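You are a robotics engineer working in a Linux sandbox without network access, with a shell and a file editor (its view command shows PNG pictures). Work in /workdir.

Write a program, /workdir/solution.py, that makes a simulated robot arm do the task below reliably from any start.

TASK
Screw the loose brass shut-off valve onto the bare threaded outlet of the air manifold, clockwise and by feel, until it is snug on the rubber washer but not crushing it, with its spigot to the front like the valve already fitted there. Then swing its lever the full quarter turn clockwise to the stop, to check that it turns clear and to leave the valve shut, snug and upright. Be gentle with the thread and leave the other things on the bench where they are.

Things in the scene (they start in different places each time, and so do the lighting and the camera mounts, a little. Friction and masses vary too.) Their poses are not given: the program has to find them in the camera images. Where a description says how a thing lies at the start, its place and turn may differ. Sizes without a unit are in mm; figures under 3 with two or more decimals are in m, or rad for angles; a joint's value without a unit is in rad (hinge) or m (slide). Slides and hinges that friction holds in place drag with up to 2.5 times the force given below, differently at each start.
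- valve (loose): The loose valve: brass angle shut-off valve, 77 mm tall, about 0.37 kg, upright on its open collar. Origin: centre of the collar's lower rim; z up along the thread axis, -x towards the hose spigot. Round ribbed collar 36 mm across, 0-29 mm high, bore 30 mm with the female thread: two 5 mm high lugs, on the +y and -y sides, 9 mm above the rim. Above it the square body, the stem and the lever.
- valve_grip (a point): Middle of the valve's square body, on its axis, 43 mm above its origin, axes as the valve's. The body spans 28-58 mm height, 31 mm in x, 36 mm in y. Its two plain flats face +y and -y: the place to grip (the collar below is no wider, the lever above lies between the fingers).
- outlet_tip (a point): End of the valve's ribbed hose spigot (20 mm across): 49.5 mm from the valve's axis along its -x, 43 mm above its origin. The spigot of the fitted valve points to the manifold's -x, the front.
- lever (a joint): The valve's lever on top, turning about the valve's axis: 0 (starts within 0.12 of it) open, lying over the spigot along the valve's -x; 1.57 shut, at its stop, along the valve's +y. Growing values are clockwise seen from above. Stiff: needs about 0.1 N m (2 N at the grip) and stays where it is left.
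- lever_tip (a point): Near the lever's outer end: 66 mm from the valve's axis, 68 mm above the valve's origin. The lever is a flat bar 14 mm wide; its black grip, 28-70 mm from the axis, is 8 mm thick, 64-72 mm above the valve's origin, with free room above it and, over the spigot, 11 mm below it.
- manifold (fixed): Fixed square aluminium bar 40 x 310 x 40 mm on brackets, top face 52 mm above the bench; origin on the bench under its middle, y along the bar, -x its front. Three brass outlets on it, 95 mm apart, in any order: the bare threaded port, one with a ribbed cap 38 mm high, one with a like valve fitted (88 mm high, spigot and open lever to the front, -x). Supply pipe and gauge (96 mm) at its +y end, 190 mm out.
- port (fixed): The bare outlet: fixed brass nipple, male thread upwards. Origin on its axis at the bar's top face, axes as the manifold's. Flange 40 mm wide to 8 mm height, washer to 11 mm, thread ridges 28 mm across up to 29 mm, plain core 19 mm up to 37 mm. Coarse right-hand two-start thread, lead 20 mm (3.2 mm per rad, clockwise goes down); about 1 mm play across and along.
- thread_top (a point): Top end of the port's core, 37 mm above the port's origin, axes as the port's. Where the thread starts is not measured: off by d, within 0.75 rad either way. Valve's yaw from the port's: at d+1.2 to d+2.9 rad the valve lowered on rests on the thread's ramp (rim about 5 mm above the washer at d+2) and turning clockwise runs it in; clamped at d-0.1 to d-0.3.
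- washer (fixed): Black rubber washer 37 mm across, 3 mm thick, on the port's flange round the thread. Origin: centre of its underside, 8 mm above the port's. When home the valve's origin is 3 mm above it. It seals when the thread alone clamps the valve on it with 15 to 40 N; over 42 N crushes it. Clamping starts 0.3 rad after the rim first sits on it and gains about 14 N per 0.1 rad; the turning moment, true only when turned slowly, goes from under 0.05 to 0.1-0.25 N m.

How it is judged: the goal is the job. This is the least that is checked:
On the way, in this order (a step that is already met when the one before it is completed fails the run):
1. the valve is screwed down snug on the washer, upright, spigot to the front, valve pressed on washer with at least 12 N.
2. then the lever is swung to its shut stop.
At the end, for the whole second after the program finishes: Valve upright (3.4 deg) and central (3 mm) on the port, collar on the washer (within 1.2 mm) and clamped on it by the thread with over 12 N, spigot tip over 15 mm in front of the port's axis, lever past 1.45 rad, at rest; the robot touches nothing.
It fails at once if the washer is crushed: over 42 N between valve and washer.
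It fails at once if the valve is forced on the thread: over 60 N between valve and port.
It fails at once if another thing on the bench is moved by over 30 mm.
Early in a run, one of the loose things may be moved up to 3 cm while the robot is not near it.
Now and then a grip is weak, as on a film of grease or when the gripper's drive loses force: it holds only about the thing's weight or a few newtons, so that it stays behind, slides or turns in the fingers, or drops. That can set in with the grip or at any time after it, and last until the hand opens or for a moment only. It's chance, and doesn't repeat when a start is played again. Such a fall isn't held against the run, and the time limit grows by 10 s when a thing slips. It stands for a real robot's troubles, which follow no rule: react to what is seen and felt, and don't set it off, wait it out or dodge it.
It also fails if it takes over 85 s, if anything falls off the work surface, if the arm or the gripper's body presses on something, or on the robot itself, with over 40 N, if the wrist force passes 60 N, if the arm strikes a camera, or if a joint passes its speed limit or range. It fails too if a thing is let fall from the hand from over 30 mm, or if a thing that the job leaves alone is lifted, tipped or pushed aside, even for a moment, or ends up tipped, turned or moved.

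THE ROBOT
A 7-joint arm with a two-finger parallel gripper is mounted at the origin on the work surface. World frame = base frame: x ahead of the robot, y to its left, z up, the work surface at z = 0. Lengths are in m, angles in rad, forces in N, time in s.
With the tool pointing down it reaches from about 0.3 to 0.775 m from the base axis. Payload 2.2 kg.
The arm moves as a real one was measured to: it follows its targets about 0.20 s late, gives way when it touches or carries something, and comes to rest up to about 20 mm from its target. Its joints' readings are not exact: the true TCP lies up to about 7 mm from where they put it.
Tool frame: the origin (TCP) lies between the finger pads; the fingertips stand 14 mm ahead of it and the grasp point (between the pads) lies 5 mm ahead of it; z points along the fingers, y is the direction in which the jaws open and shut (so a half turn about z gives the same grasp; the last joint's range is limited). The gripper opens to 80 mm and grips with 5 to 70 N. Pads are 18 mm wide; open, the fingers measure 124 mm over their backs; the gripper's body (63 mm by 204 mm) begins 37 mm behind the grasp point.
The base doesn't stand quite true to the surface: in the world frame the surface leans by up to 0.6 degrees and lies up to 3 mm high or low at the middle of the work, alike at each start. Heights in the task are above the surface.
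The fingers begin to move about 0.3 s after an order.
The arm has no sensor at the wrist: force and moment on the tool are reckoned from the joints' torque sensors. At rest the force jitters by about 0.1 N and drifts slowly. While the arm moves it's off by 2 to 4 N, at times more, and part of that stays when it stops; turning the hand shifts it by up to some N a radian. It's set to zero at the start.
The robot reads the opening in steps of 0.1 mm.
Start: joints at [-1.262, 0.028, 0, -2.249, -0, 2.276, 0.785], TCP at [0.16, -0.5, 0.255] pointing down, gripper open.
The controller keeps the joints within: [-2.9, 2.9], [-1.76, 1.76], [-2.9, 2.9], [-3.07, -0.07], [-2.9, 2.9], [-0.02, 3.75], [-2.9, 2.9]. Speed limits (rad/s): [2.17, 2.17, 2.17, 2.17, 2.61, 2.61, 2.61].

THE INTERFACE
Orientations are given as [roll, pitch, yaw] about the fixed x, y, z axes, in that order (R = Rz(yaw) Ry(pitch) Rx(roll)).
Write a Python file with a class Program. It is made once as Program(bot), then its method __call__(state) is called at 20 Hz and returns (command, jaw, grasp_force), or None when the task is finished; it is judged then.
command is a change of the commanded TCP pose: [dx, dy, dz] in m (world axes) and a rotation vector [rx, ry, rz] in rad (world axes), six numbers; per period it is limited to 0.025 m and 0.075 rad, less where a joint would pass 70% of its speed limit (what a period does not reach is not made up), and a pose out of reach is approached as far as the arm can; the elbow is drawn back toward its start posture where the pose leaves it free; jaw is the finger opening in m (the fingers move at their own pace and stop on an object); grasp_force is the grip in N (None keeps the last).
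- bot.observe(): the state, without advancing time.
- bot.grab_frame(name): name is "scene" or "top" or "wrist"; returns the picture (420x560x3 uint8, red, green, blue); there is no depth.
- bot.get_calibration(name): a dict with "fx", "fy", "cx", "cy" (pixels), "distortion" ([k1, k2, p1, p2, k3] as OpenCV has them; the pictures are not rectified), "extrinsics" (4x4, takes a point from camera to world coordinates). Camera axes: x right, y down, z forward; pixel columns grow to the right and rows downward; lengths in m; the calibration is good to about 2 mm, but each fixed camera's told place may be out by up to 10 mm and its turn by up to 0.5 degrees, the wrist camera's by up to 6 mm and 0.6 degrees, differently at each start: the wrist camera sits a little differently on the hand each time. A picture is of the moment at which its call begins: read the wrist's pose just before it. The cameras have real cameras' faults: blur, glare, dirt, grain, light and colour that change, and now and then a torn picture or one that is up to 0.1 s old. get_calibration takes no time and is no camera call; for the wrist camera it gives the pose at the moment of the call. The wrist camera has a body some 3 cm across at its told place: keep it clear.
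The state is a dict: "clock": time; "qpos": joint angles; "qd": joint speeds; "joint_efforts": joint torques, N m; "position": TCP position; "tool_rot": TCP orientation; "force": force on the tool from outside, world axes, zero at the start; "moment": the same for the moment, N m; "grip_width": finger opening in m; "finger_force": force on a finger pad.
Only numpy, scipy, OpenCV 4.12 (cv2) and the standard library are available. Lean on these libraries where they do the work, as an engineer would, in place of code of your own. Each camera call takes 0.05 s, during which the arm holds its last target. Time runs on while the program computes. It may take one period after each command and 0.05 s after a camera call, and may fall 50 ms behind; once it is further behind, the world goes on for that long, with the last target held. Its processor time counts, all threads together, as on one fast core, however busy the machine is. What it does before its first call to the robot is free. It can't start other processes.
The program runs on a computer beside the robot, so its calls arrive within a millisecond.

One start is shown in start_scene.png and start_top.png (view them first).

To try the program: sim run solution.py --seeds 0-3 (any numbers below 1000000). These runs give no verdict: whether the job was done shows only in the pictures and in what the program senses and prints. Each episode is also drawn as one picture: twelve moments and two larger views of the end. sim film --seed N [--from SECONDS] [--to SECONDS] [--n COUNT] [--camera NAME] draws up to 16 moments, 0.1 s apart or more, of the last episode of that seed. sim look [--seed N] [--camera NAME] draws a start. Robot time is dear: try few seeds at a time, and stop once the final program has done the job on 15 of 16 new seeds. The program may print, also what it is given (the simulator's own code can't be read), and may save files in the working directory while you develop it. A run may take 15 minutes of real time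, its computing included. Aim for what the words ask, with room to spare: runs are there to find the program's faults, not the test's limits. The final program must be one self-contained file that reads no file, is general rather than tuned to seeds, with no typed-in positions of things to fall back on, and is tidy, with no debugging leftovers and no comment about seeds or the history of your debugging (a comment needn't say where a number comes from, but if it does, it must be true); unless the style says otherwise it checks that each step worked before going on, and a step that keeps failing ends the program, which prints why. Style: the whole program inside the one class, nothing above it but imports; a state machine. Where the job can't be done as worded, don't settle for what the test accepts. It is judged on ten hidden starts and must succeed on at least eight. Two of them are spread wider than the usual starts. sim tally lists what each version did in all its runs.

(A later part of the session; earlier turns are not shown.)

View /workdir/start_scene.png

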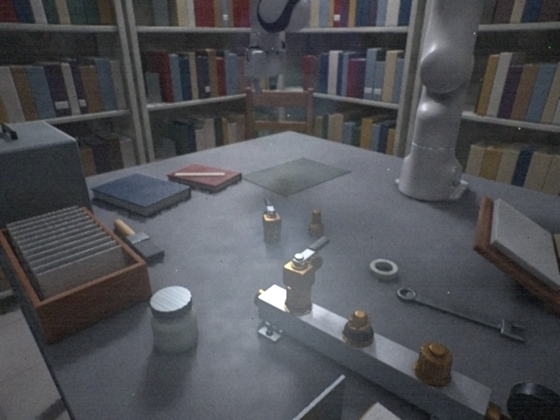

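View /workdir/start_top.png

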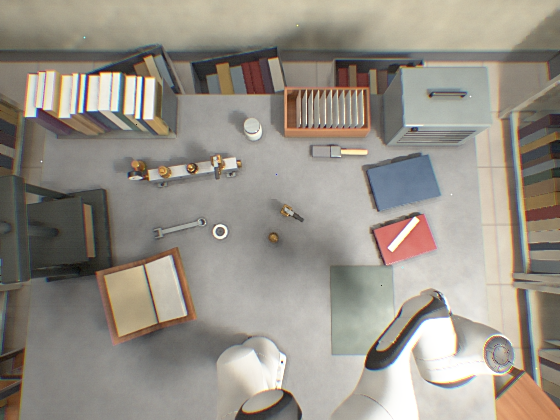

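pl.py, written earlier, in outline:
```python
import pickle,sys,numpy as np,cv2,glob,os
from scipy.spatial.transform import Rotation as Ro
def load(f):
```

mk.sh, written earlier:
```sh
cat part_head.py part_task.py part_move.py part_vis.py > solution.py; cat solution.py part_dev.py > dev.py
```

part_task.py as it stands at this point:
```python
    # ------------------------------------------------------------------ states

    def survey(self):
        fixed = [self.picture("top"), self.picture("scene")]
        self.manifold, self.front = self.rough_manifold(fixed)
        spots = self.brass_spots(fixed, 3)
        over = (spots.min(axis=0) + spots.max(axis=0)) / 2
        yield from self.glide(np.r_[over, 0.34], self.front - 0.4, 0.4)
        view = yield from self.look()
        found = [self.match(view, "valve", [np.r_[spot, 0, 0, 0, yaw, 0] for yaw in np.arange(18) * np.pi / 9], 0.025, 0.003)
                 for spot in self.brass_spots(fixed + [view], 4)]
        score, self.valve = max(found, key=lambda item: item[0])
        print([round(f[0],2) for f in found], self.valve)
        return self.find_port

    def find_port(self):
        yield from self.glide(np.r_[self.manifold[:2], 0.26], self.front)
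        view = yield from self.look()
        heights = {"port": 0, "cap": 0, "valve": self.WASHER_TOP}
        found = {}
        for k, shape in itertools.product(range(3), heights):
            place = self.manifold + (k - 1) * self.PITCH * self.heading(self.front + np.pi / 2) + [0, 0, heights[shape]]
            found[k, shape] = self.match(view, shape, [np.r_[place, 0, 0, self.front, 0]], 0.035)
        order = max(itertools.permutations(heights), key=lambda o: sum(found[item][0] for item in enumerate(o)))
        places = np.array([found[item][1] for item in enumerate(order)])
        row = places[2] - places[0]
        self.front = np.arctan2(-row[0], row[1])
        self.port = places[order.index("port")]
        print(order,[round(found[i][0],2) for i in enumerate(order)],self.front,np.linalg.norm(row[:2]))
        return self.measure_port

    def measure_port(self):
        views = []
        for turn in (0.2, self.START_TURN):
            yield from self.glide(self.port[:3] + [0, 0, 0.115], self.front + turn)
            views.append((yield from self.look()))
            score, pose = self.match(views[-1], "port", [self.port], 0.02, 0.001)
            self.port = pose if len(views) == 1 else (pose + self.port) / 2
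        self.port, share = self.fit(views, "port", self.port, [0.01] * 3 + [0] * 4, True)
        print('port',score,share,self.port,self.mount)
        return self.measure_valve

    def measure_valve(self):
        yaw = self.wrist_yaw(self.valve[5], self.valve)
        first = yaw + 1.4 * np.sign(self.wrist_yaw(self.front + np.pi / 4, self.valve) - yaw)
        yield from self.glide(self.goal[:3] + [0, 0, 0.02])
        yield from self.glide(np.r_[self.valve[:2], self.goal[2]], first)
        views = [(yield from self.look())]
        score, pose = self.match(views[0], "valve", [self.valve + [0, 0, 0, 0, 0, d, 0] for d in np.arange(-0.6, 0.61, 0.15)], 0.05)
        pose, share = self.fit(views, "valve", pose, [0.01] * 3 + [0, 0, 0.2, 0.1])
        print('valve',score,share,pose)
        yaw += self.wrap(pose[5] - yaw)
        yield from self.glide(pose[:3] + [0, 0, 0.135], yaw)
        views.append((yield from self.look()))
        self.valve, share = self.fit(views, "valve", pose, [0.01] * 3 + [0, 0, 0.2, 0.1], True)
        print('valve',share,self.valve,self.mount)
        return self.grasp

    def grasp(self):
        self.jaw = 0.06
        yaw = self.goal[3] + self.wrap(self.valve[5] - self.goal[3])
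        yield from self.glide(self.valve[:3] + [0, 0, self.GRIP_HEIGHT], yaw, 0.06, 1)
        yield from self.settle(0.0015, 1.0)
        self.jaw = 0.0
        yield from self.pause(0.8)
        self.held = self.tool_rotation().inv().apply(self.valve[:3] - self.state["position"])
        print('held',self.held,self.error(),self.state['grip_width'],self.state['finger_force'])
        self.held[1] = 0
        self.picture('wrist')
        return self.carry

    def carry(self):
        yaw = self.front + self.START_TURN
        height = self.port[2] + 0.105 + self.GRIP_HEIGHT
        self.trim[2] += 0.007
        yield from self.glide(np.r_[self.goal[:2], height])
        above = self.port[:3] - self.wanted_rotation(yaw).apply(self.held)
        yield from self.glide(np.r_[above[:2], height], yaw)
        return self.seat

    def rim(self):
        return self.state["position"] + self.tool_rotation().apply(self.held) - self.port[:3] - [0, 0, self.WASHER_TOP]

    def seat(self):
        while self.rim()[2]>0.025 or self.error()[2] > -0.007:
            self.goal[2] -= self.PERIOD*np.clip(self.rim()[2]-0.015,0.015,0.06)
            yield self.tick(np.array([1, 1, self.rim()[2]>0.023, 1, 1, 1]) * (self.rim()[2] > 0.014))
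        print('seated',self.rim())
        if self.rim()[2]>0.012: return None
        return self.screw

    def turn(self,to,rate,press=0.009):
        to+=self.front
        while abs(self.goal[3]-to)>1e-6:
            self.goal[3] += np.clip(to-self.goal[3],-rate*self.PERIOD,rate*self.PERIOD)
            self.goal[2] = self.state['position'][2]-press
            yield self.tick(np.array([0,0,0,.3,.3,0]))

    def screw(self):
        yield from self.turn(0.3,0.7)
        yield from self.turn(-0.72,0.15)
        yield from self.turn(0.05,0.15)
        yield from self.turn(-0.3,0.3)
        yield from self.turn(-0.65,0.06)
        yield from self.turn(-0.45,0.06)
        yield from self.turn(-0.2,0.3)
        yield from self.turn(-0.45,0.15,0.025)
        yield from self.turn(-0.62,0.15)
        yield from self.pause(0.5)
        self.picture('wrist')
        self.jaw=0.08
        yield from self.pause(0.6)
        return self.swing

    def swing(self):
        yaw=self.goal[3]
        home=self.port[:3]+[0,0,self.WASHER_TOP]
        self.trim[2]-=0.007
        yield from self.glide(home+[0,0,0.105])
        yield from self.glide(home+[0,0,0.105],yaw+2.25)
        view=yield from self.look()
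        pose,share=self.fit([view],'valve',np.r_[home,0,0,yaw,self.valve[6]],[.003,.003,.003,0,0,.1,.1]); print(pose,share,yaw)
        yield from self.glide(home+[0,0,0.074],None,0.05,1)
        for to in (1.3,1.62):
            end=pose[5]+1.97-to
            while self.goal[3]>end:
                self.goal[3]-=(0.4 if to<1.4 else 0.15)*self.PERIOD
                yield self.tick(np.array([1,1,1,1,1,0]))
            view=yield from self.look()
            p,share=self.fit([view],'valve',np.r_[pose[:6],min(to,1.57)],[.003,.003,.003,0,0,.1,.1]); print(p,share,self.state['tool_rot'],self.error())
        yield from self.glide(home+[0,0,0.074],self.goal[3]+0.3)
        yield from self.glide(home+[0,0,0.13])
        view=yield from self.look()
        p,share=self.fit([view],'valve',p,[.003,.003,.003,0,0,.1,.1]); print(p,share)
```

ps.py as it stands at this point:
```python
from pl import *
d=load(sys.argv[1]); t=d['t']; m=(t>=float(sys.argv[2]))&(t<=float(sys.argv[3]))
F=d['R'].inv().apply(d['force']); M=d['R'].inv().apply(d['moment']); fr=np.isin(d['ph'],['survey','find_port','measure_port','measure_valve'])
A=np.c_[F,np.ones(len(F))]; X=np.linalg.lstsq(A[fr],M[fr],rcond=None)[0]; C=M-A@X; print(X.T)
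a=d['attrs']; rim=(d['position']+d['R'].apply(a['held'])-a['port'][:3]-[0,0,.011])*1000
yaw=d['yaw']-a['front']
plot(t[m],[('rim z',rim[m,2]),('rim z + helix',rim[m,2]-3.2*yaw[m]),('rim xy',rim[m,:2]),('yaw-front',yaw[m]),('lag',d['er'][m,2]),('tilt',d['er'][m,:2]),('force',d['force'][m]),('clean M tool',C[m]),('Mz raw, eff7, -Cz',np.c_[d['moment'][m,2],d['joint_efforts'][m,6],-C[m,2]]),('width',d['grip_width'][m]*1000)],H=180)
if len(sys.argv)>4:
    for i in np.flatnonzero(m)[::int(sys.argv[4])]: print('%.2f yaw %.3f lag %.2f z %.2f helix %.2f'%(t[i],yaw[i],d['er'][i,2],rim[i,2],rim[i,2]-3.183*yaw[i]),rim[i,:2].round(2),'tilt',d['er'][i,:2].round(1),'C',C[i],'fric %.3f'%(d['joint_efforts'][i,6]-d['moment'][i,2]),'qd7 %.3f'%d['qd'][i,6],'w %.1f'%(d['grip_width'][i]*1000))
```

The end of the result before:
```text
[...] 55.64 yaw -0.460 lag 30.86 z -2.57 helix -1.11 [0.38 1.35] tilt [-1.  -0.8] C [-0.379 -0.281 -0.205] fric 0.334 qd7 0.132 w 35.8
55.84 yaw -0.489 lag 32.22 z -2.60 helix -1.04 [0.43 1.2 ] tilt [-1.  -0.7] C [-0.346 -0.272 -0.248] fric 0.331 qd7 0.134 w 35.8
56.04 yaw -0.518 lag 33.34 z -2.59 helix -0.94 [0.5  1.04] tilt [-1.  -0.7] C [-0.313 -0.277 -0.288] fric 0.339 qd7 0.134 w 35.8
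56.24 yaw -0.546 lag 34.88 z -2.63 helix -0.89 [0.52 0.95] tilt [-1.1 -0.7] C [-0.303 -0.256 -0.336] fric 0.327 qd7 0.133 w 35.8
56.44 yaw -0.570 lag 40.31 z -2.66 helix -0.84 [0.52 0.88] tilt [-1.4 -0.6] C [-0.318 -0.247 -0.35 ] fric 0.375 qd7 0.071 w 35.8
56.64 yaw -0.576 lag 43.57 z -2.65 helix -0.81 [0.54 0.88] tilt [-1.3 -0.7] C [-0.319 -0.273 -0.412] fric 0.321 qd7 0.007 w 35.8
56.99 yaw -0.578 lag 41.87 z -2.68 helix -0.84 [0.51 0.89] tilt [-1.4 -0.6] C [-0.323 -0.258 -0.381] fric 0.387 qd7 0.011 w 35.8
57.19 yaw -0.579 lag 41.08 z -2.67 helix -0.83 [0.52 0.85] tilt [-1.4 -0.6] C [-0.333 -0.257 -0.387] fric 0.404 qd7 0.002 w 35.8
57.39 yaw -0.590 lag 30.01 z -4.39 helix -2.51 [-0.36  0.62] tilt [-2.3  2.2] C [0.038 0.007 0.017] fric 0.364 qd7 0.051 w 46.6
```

```bash
cd /workdir; cat > kin.py <<'E'
from pl import *
DH=[(0,0,.333),(0,-1,0),(0,1,.316),(.0825,1,0),(-.0825,-1,.384),(0,1,0),(.088,1,0)]
def fk(q):
    T=np.eye(4); Z=[];O=[]
    for (a,al,dd),th in zip(DH,q):
        A=np.eye(4); A[:3,:3]=Ro.from_euler('XZ',[al*np.pi/2,th]).as_matrix(); A[:3,3]=[a,0,0]+A[:3,2]*dd; T=T@A; Z.append(T[:3,2]);O.append(T[:3,3])
    return T,np.array(Z),np.array(O)
def dq(d):
    out=[]; n=len(d['t']); S=np.vstack([d['sp'][:1]]*7+[d['sp']]); E=d['sR'].as_euler('xyz'); E=np.unwrap(E,axis=0); E=np.vstack([E[:1]]*7+[E])
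    sp=sum(S[k:k+n] for k in(1,2,3,4))/4; sR=Ro.from_euler('xyz',sum(E[k:k+n] for k in(1,2,3,4))/4)
    e=np.c_[sp-d['position'],(sR*d['R'].inv()).as_rotvec()]
    for q,p,ee in zip(d['qpos'],d['position'],e):
        T,Z,O=fk(q); J=np.vstack([np.cross(Z,p-O).T,Z.T]); out.append(np.linalg.pinv(J)@ee)
    return np.array(out),e
if __name__=='__main__':
    P=[]
    d=load(sys.argv[1]); 
    for i in(0,300,600): T,_,_=fk(d['qpos'][i]); print((np.linalg.inv(T)@np.r_[d['position'][i],1]).round(5))
    D,e=dq(d); m=(d['t']>float(sys.argv[2]))&(d['t']<float(sys.argv[3]))
    F=d['R'].inv().apply(d['force']); M=d['R'].inv().apply(d['moment']); fr=np.isin(d['ph'],['survey','find_port','measure_port','measure_valve'])
    A=np.c_[F,np.ones(len(F))]; X=np.linalg.lstsq(A[fr],M[fr],rcond=None)[0]; C=M-A@X
    fric=d['joint_efforts'][:,6]-d['moment'][:,2]
    plot(d['t'][m],[('dq7, -e_yaw',np.c_[D[:,6],-e[:,5]][m]*1000),('dq 1,3,5',D[m][:,[0,2,4]]*1000),('dq 2,4,6',D[m][:,[1,3,5]]*1000),('K dq7-fric, -Cz',np.c_[30*(D[:,6]-0.025*d['qd'][:,6])-fric,-C[:,2]][m],(-.4,.8)),('qd',d['qd'][m],(-.1,.1)),('yaw',d['yaw'][m])],H=280)
E
python3 kin.py 4 27 72
```

View /workdir/m.png

```text
[-0.    -0.     0.206  1.   ]
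[-0.    -0.     0.206  1.   ]
[-0.    -0.     0.206  1.   ]
```

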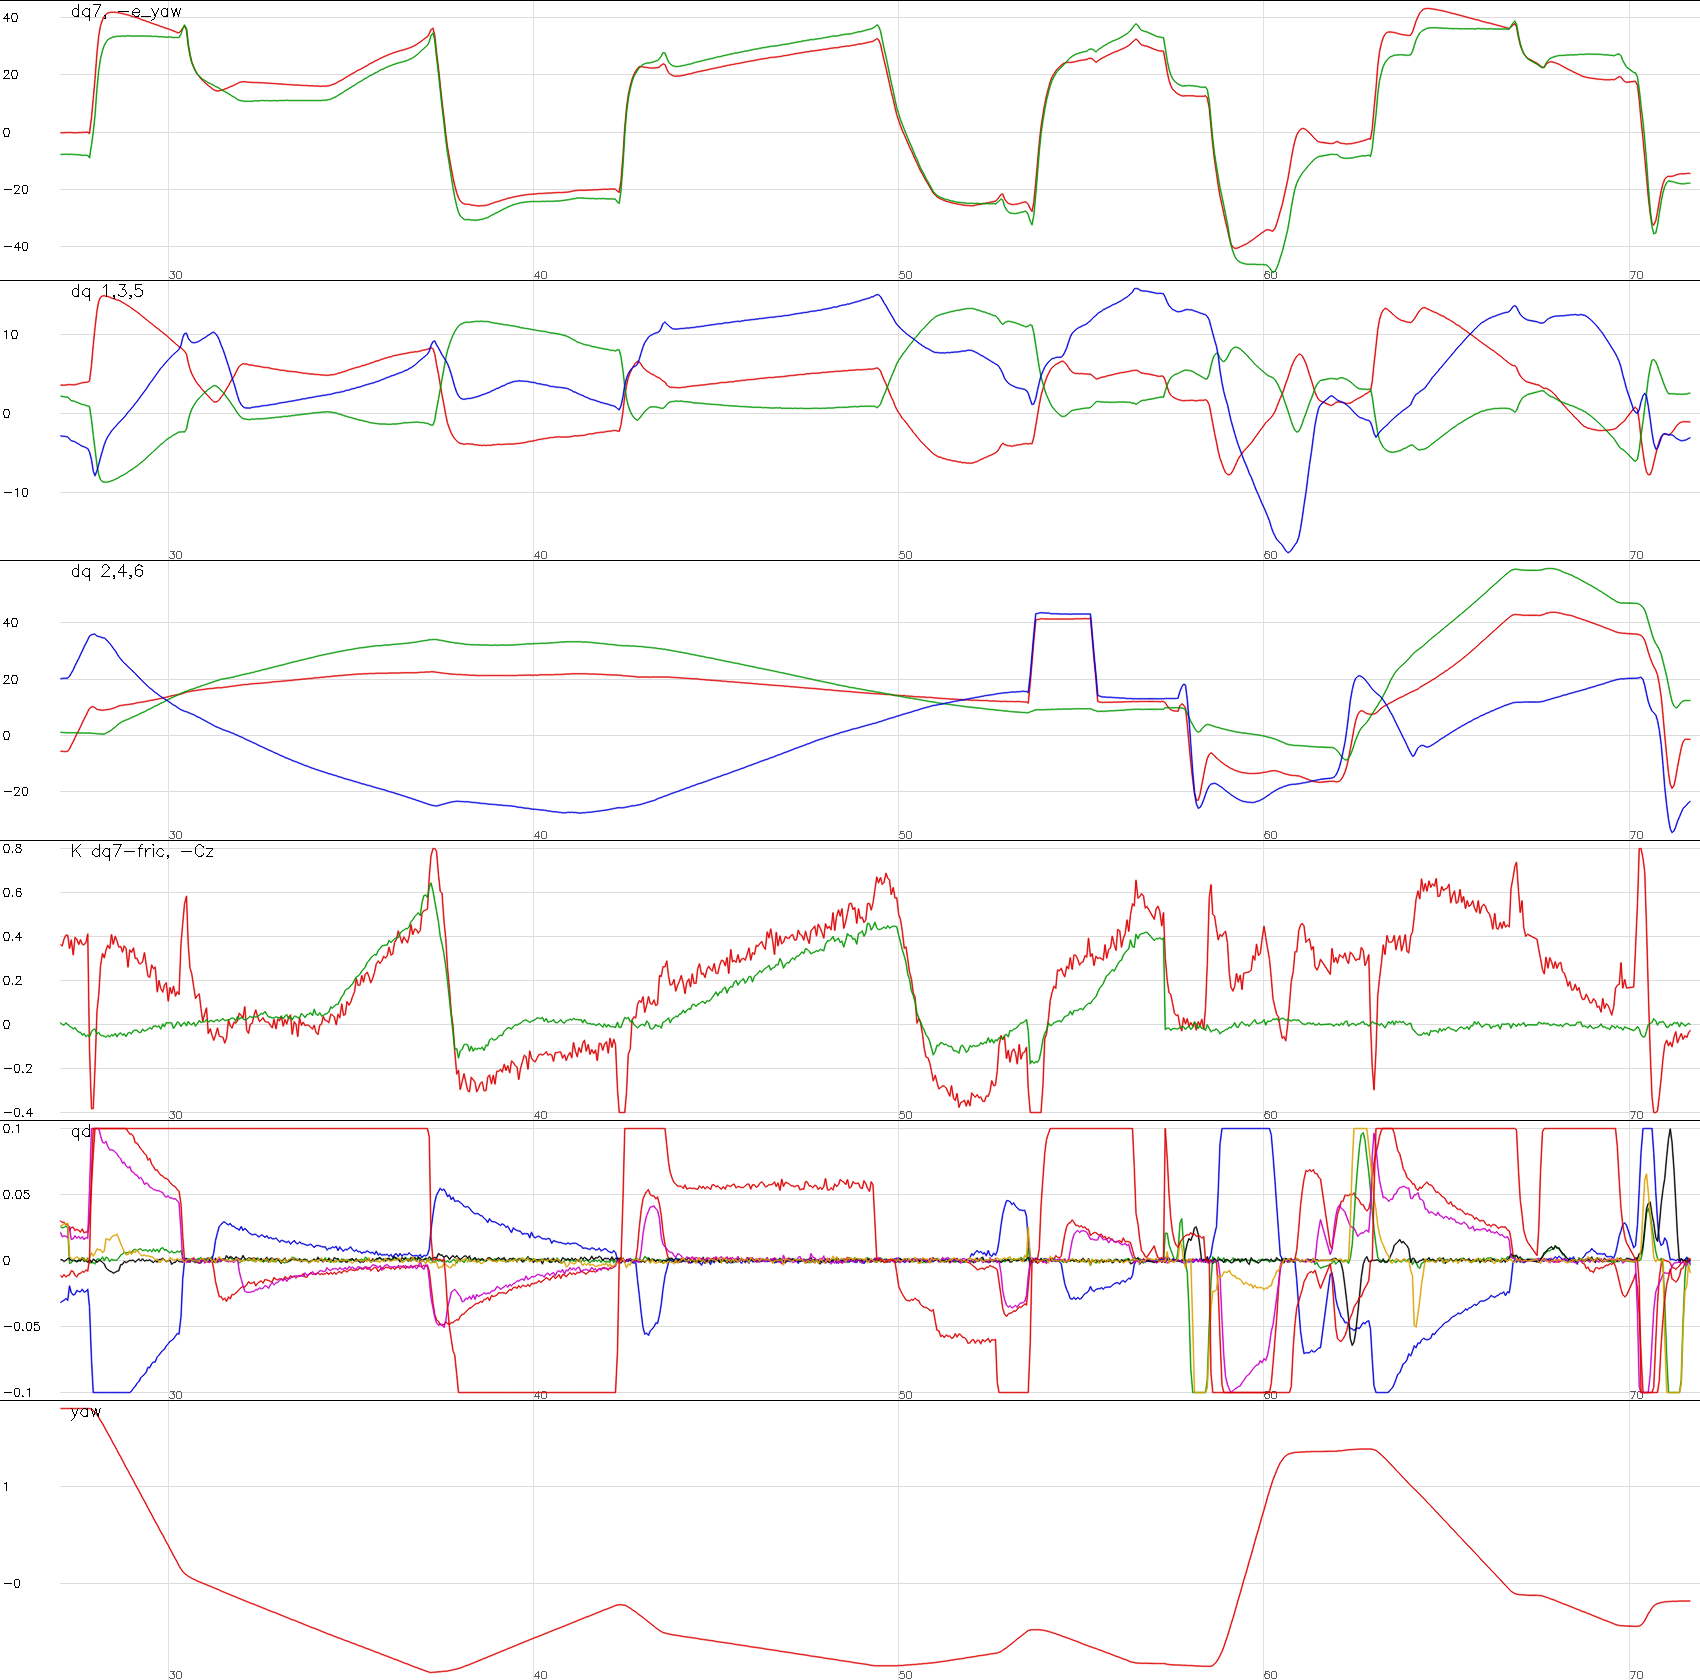

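```bash
cd /workdir; cp part_task.py task_exp2.py; python3 - <<'E'
s=open('part_task.py').read()
a=s.index("    def turn(self")
s=s[:a]+'''    def turn(self,to,rate,learn):
        to+=self.front
        while abs(self.goal[3]-to)>1e-6:
            self.goal[3] += np.clip(to-self.goal[3],-rate*self.PERIOD,rate*self.PERIOD)
            self.goal[2] = self.z0-self.LEAD*min(self.y0-self.goal[3],2.2)
            yield self.tick(np.array([1,1,1,1,1,0])*learn*(self.goal[3]-self.front>-0.1))

    def screw(self):
        self.z0=self.goal[2]=self.state['position'][2]; self.y0=self.goal[3]
        self.goal[:2]=self.port[:2]
        self.trim[2]-=0.005
        self.jaw=0.038
        yield from self.pause(0.4)
        yield from self.turn(0.9,0.8,.5)
        for jaw,grip,lean,to in ((.038,50,0,-.8),(.038,50,.015,-.78),(.038,50,-.015,-.78),(0,12,0,-.68),(0,50,0,-.68)):
            self.lean=lean*self.heading(self.front-0.5)
            yield from self.turn(0.1,0.25,.5)
            self.jaw,self.grip=jaw,grip
            yield from self.turn(to,0.25,.5)
            yield from self.pause(0.4)
            self.picture('wrist')
            yield from self.turn(-0.3,0.25,.5)
            self.jaw,self.grip=0.038,50
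            yield from self.turn(0.4,0.8,.5)
'''
open('part_task.py','w').write(s)
E
sh mk.sh; time sim run dev.py --seeds 0 | tail -5; sed -i "s/('width',d\['grip_width'\]\[m\]\*1000)/('width',d['grip_width'][m]*1000,(35,41)),('ff',d['finger_force'][m])/; s/('rim z',rim\[m,2\]),('rim z + helix',rim\[m,2\]-3.2\*yaw\[m\])/('rim z',rim[m,2])/" ps.py; python3 ps.py 5 27.5 99
```

View /workdir/m.png

```text
    seated [-0.      0.0003  0.0046]
    [27.8] screw
    [70.9] end
seed 0 drawn, picture: /workdir/pics/film_6_0.png
1 run
[[-0.001 -0.167 -0.051  0.02 ]
 [ 0.169  0.001 -0.011 -0.022]
 [ 0.047  0.015 -0.    -0.019]]

real	2m3.101s
user	0m0.058s
sys	0m0.017s
```

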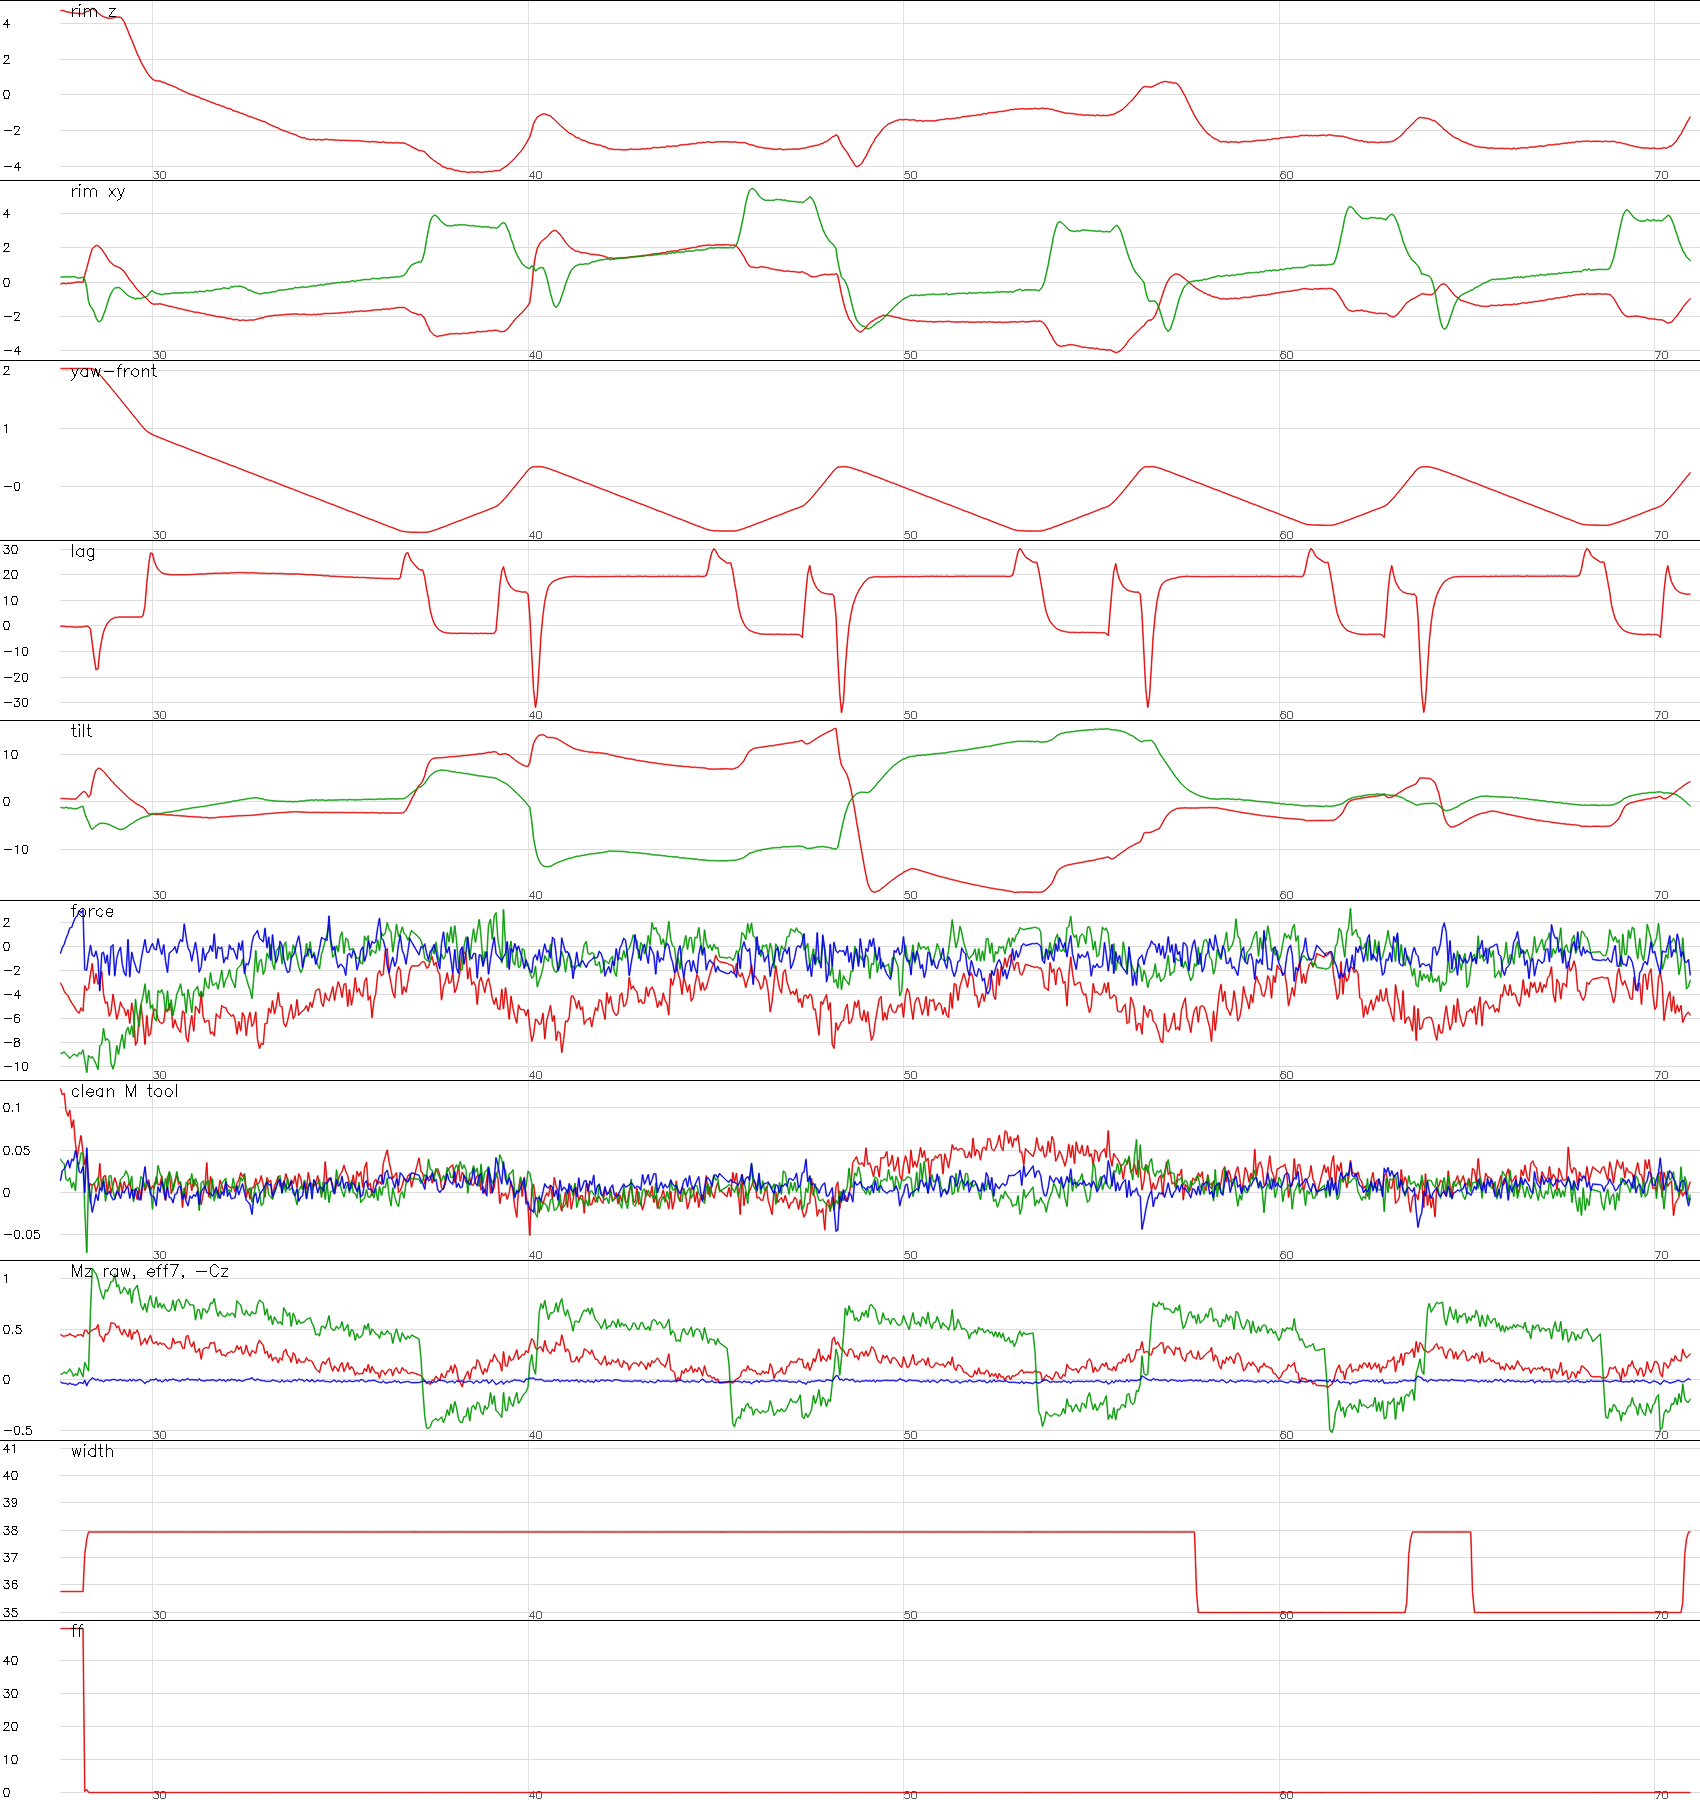

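```bash
cd /workdir; sim film --seed 0 --from 27.6 --to 29.1 --n 16 --camera wrist; python3 ps.py 5 27.6 29 1 | cut -c1-170
```

```text
picture: /workdir/pics/part_0_0.png
[[-0.001 -0.167 -0.051  0.02 ]
 [ 0.169  0.001 -0.011 -0.022]
 [ 0.047  0.015 -0.    -0.019]]
27.63 yaw 2.050 lag 0.00 z 4.75 helix -1.78 [-0.04  0.33] tilt [ 0.8 -1.2] C [0.117 0.034 0.028] fric -0.353 qd7 -0.010 w 35.8
27.68 yaw 2.050 lag -0.11 z 4.68 helix -1.84 [-0.08  0.32] tilt [ 0.7 -1.1] C [0.097 0.016 0.032] fric -0.373 qd7 -0.010 w 35.8
27.73 yaw 2.050 lag -0.20 z 4.67 helix -1.85 [-0.06  0.33] tilt [ 0.7 -1.2] C [0.091 0.014 0.038] fric -0.354 qd7 -0.008 w 35.8
27.78 yaw 2.050 lag -0.18 z 4.65 helix -1.88 [-0.05  0.32] tilt [ 0.7 -1.2] C [0.098 0.018 0.029] fric -0.350 qd7 -0.009 w 35.8
27.83 yaw 2.050 lag -0.20 z 4.64 helix -1.89 [-0.04  0.33] tilt [ 0.7 -1.3] C [0.077 0.006 0.04 ] fric -0.362 qd7 -0.008 w 35.8
27.88 yaw 2.050 lag -0.24 z 4.62 helix -1.90 [-0.01  0.34] tilt [ 0.7 -1.3] C [0.086 0.013 0.038] fric -0.397 qd7 -0.008 w 35.8
27.93 yaw 2.050 lag -0.35 z 4.60 helix -1.93 [0.01 0.31] tilt [ 0.7 -1.4] C [0.058 0.003 0.05 ] fric -0.363 qd7 -0.014 w 35.8
27.98 yaw 2.050 lag -0.27 z 4.60 helix -1.93 [0.02 0.26] tilt [ 0.9 -1.3] C [0.042 0.037 0.039] fric -0.398 qd7 -0.021 w 35.8
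28.03 yaw 2.050 lag -0.26 z 4.58 helix -1.95 [0.02 0.26] tilt [ 1.4 -1.1] C [0.057 0.034 0.025] fric -0.325 qd7 -0.019 w 35.8
28.08 yaw 2.050 lag -0.21 z 4.59 helix -1.93 [0.01 0.28] tilt [ 1.8 -1. ] C [0.068 0.047 0.024] fric -0.373 qd7 -0.017 w 35.8
28.13 yaw 2.050 lag -0.19 z 4.58 helix -1.95 [0.  0.3] tilt [ 2.1 -0.9] C [0.048 0.047 0.031] fric -0.395 qd7 -0.015 w 35.8
28.18 yaw 2.050 lag -0.01 z 4.66 helix -1.86 [0.43 0.16] tilt [ 2.2 -2.3] C [ 0.034 -0.019  0.001] fric -0.316 qd7 -0.013 w 37.1
28.23 yaw 2.050 lag 0.10 z 4.71 helix -1.82 [ 0.84 -0.33] tilt [ 1.7 -3.4] C [ 0.044 -0.071  0.053] fric -0.362 qd7 -0.014 w 37.7
28.28 yaw 2.050 lag -0.06 z 4.71 helix -1.81 [ 1.21 -1.09] tilt [ 1.1 -4.1] C [0.005 0.012 0.015] fric -0.362 qd7 -0.022 w 37.9
28.33 yaw 2.049 lag -1.16 z 4.81 helix -1.71 [ 1.64 -1.41] tilt [ 1.6 -5.2] C [ 0.011 -0.012 -0.008] fric 0.204 qd7 0.001 w 37.9
28.38 yaw 2.043 lag -6.78 z 4.88 helix -1.63 [ 1.96 -1.5 ] tilt [ 3.7 -5.7] C [ 0.009  0.009 -0.023] fric 0.610 qd7 0.105 w 37.9
28.43 yaw 2.027 lag -12.61 z 4.80 helix -1.66 [ 2.07 -1.75] tilt [ 5.6 -5.3] C [ 0.011  0.011 -0.013] fric 0.566 qd7 0.305 w 37.9
28.48 yaw 2.003 lag -16.88 z 4.72 helix -1.66 [ 2.15 -2.06] tilt [ 6.7 -5. ] C [ 0.001  0.014 -0.002] fric 0.543 qd7 0.453 w 37.9
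28.53 yaw 1.973 lag -16.57 z 4.63 helix -1.65 [ 2.14 -2.26] tilt [ 7.1 -4.7] C [ 0.009  0.018 -0.009] fric 0.448 qd7 0.556 w 37.9
28.58 yaw 1.940 lag -9.80 z 4.54 helix -1.64 [ 2.05 -2.29] tilt [ 7.1 -4.5] C [0.035 0.006 0.006] fric 0.468 qd7 0.623 w 37.9
28.63 yaw 1.905 lag -5.30 z 4.47 helix -1.60 [ 1.93 -2.16] tilt [ 6.8 -4.4] C [0.006 0.005 0.002] fric 0.413 qd7 0.670 w 37.9
28.68 yaw 1.868 lag -2.23 z 4.40 helix -1.54 [ 1.76 -1.88] tilt [ 6.4 -4.4] C [0.019 0.017 0.013] fric 0.421 qd7 0.700 w 37.9
28.73 yaw 1.830 lag -0.24 z 4.37 helix -1.46 [ 1.61 -1.59] tilt [ 6.  -4.5] C [ 0.02  -0.01  -0.001] fric 0.434 qd7 0.719 w 37.9
28.78 yaw 1.791 lag 1.13 z 4.34 helix -1.36 [ 1.43 -1.24] tilt [ 5.5 -4.6] C [-0.001  0.002 -0.002] fric 0.423 qd7 0.732 w 37.9
28.83 yaw 1.752 lag 2.10 z 4.32 helix -1.26 [ 1.26 -0.88] tilt [ 5.1 -4.7] C [0.014 0.02  0.002] fric 0.441 qd7 0.739 w 37.9
28.88 yaw 1.713 lag 2.65 z 4.33 helix -1.12 [ 1.15 -0.64] tilt [ 4.6 -4.9] C [-0.     0.02  -0.003] fric 0.406 qd7 0.742 w 37.9
28.93 yaw 1.673 lag 3.11 z 4.35 helix -0.98 [ 1.05 -0.44] tilt [ 4.2 -5.1] C [ 0.009  0.002 -0.008] fric 0.413 qd7 0.743 w 37.9
28.98 yaw 1.633 lag 3.43 z 4.36 helix -0.84 [ 0.96 -0.33] tilt [ 3.7 -5.2] C [ 0.018 -0.006 -0.008] fric 0.487 qd7 0.746 w 37.9
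```

View /workdir/pics/part_0_0.png

View /workdir/pics/film_6_0.png

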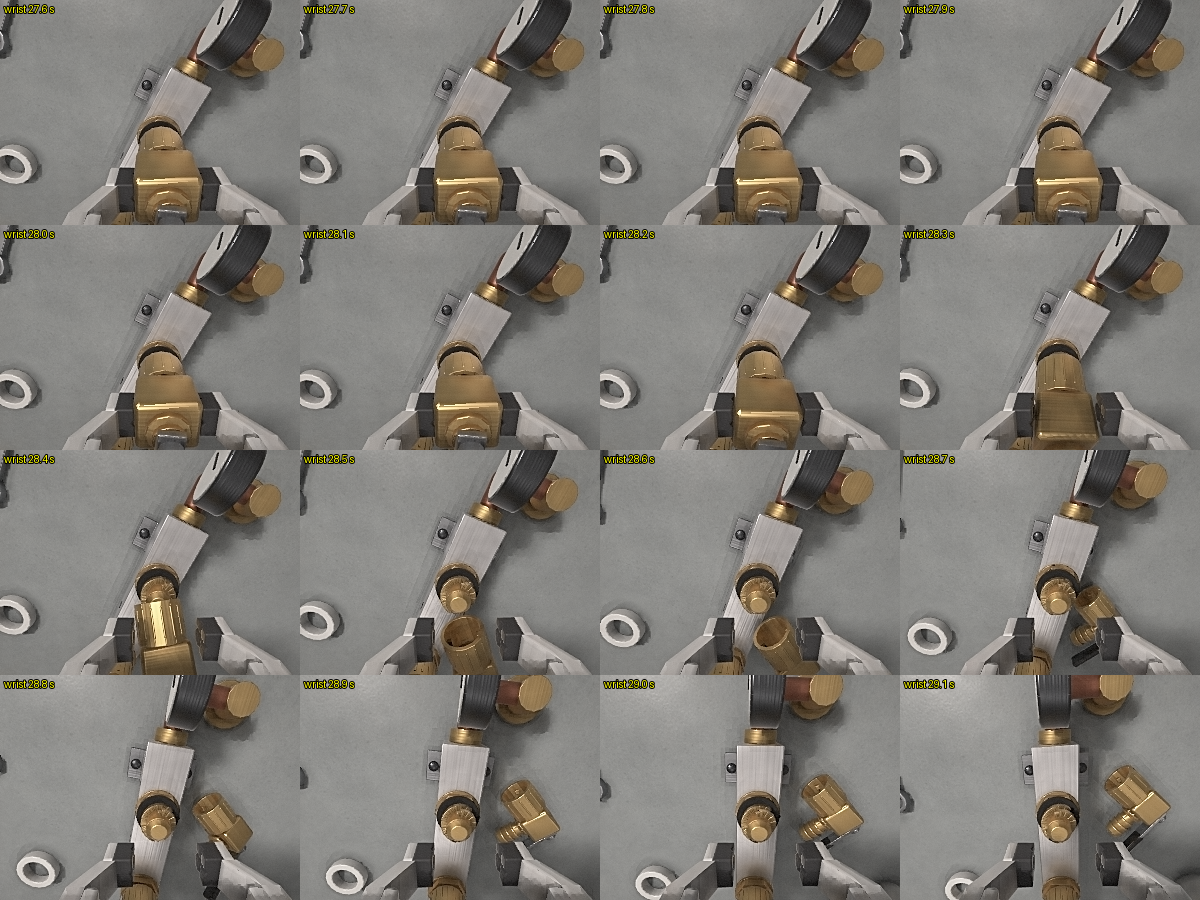

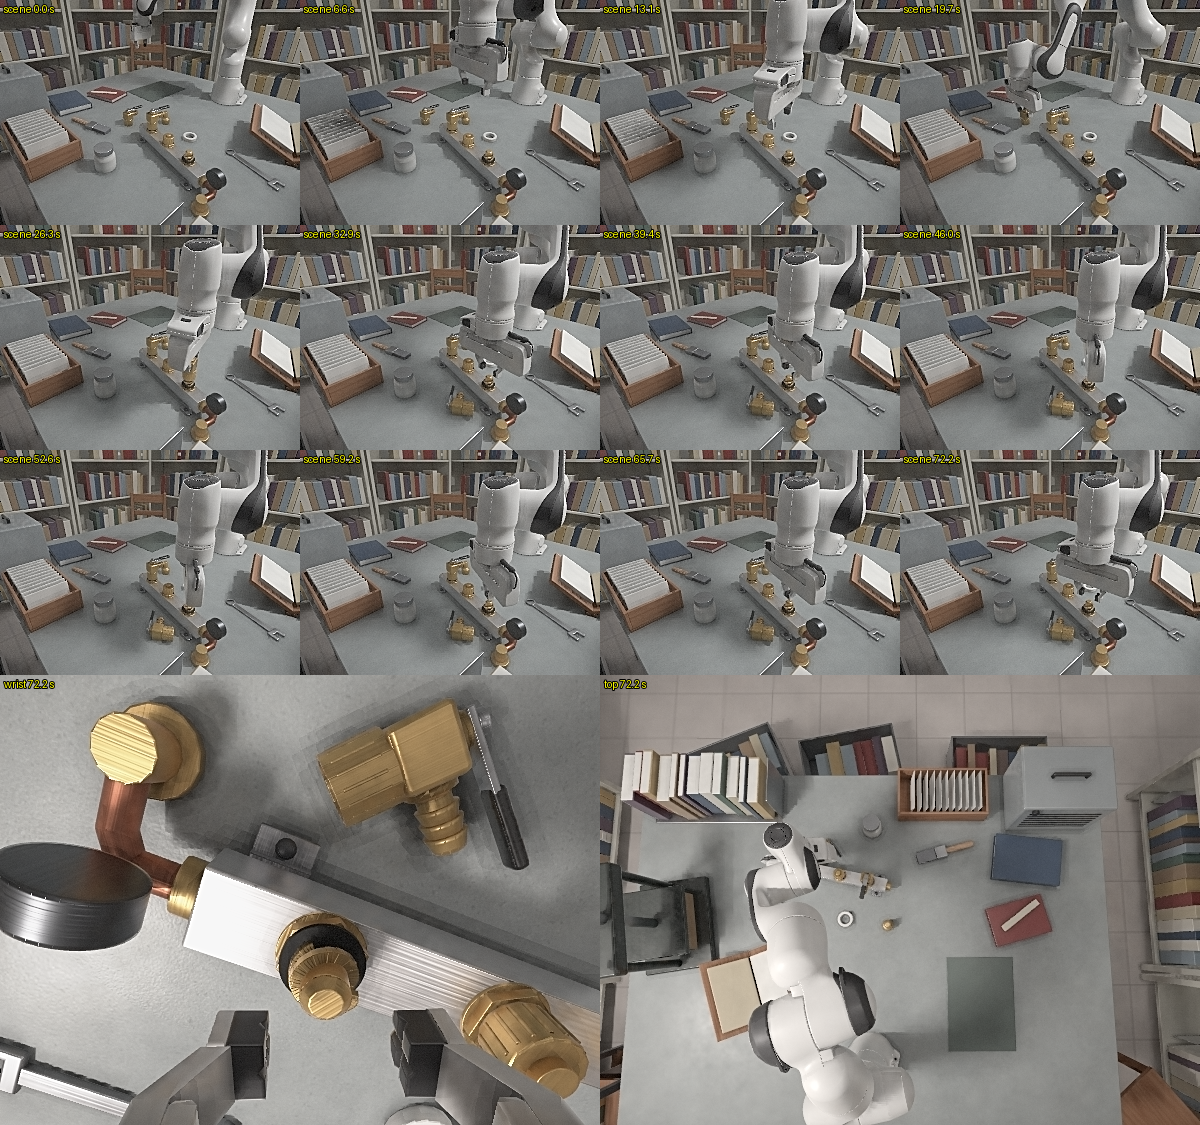

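```bash
cd /workdir; python3 - <<'E'
s=open('part_task.py').read()
a=s.index("    def turn(self")
s=s[:a]+'''    def turn(self,to,rate,learn,press=None):
        to+=self.front
        while abs(self.goal[3]-to)>1e-6:
            self.goal[3] += np.clip(to-self.goal[3],-rate*self.PERIOD,rate*self.PERIOD)
            if press: self.goal[2] = self.state['position'][2]-press
            yield self.tick(np.array([1,1,1,1,1,0])*learn*(self.goal[3]-self.front>-0.35))

    def screw(self):
        yield from self.turn(-0.46,0.6,0,0.009)
        yield from self.pause(0.4)
        self.goal[2]=self.state['position'][2]
        self.goal[:2]=self.port[:2]
        self.trim[2]-=0.007
        for jaw,grip,lean,to in ((.038,50,0,-.8),(.038,50,.015,-.8),(.038,50,-.015,-.8),(0,12,0,-.68),(0,50,0,-.68)):
            self.lean=lean*self.heading(self.front-0.5)
            self.jaw,self.grip=0.044,50
            yield from self.pause(0.3)
            yield from self.turn(-0.1,0.6,1)
            yield from self.settle(0.0005,.7)
            self.jaw,self.grip=jaw,grip
            yield from self.turn(to,0.2,.5)
            yield from self.pause(0.4)
            self.picture('wrist')
            yield from self.turn(-0.15,0.4,0)
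'''
open('part_task.py','w').write(s)
E
sh mk.sh; time sim run dev.py --seeds 0 | tail -5; python3 ps.py 6 27.5 99
```

View /workdir/m.png

```text
    seated [-0.0003  0.0004  0.0046]
    [27.8] screw
    [64.8] end
seed 0 drawn, picture: /workdir/pics/film_7_0.png
1 run
[[-0.001 -0.167 -0.051  0.023]
 [ 0.169  0.001 -0.013 -0.018]
 [ 0.048  0.014 -0.    -0.016]]

real	2m24.284s
user	0m0.057s
sys	0m0.008s
```

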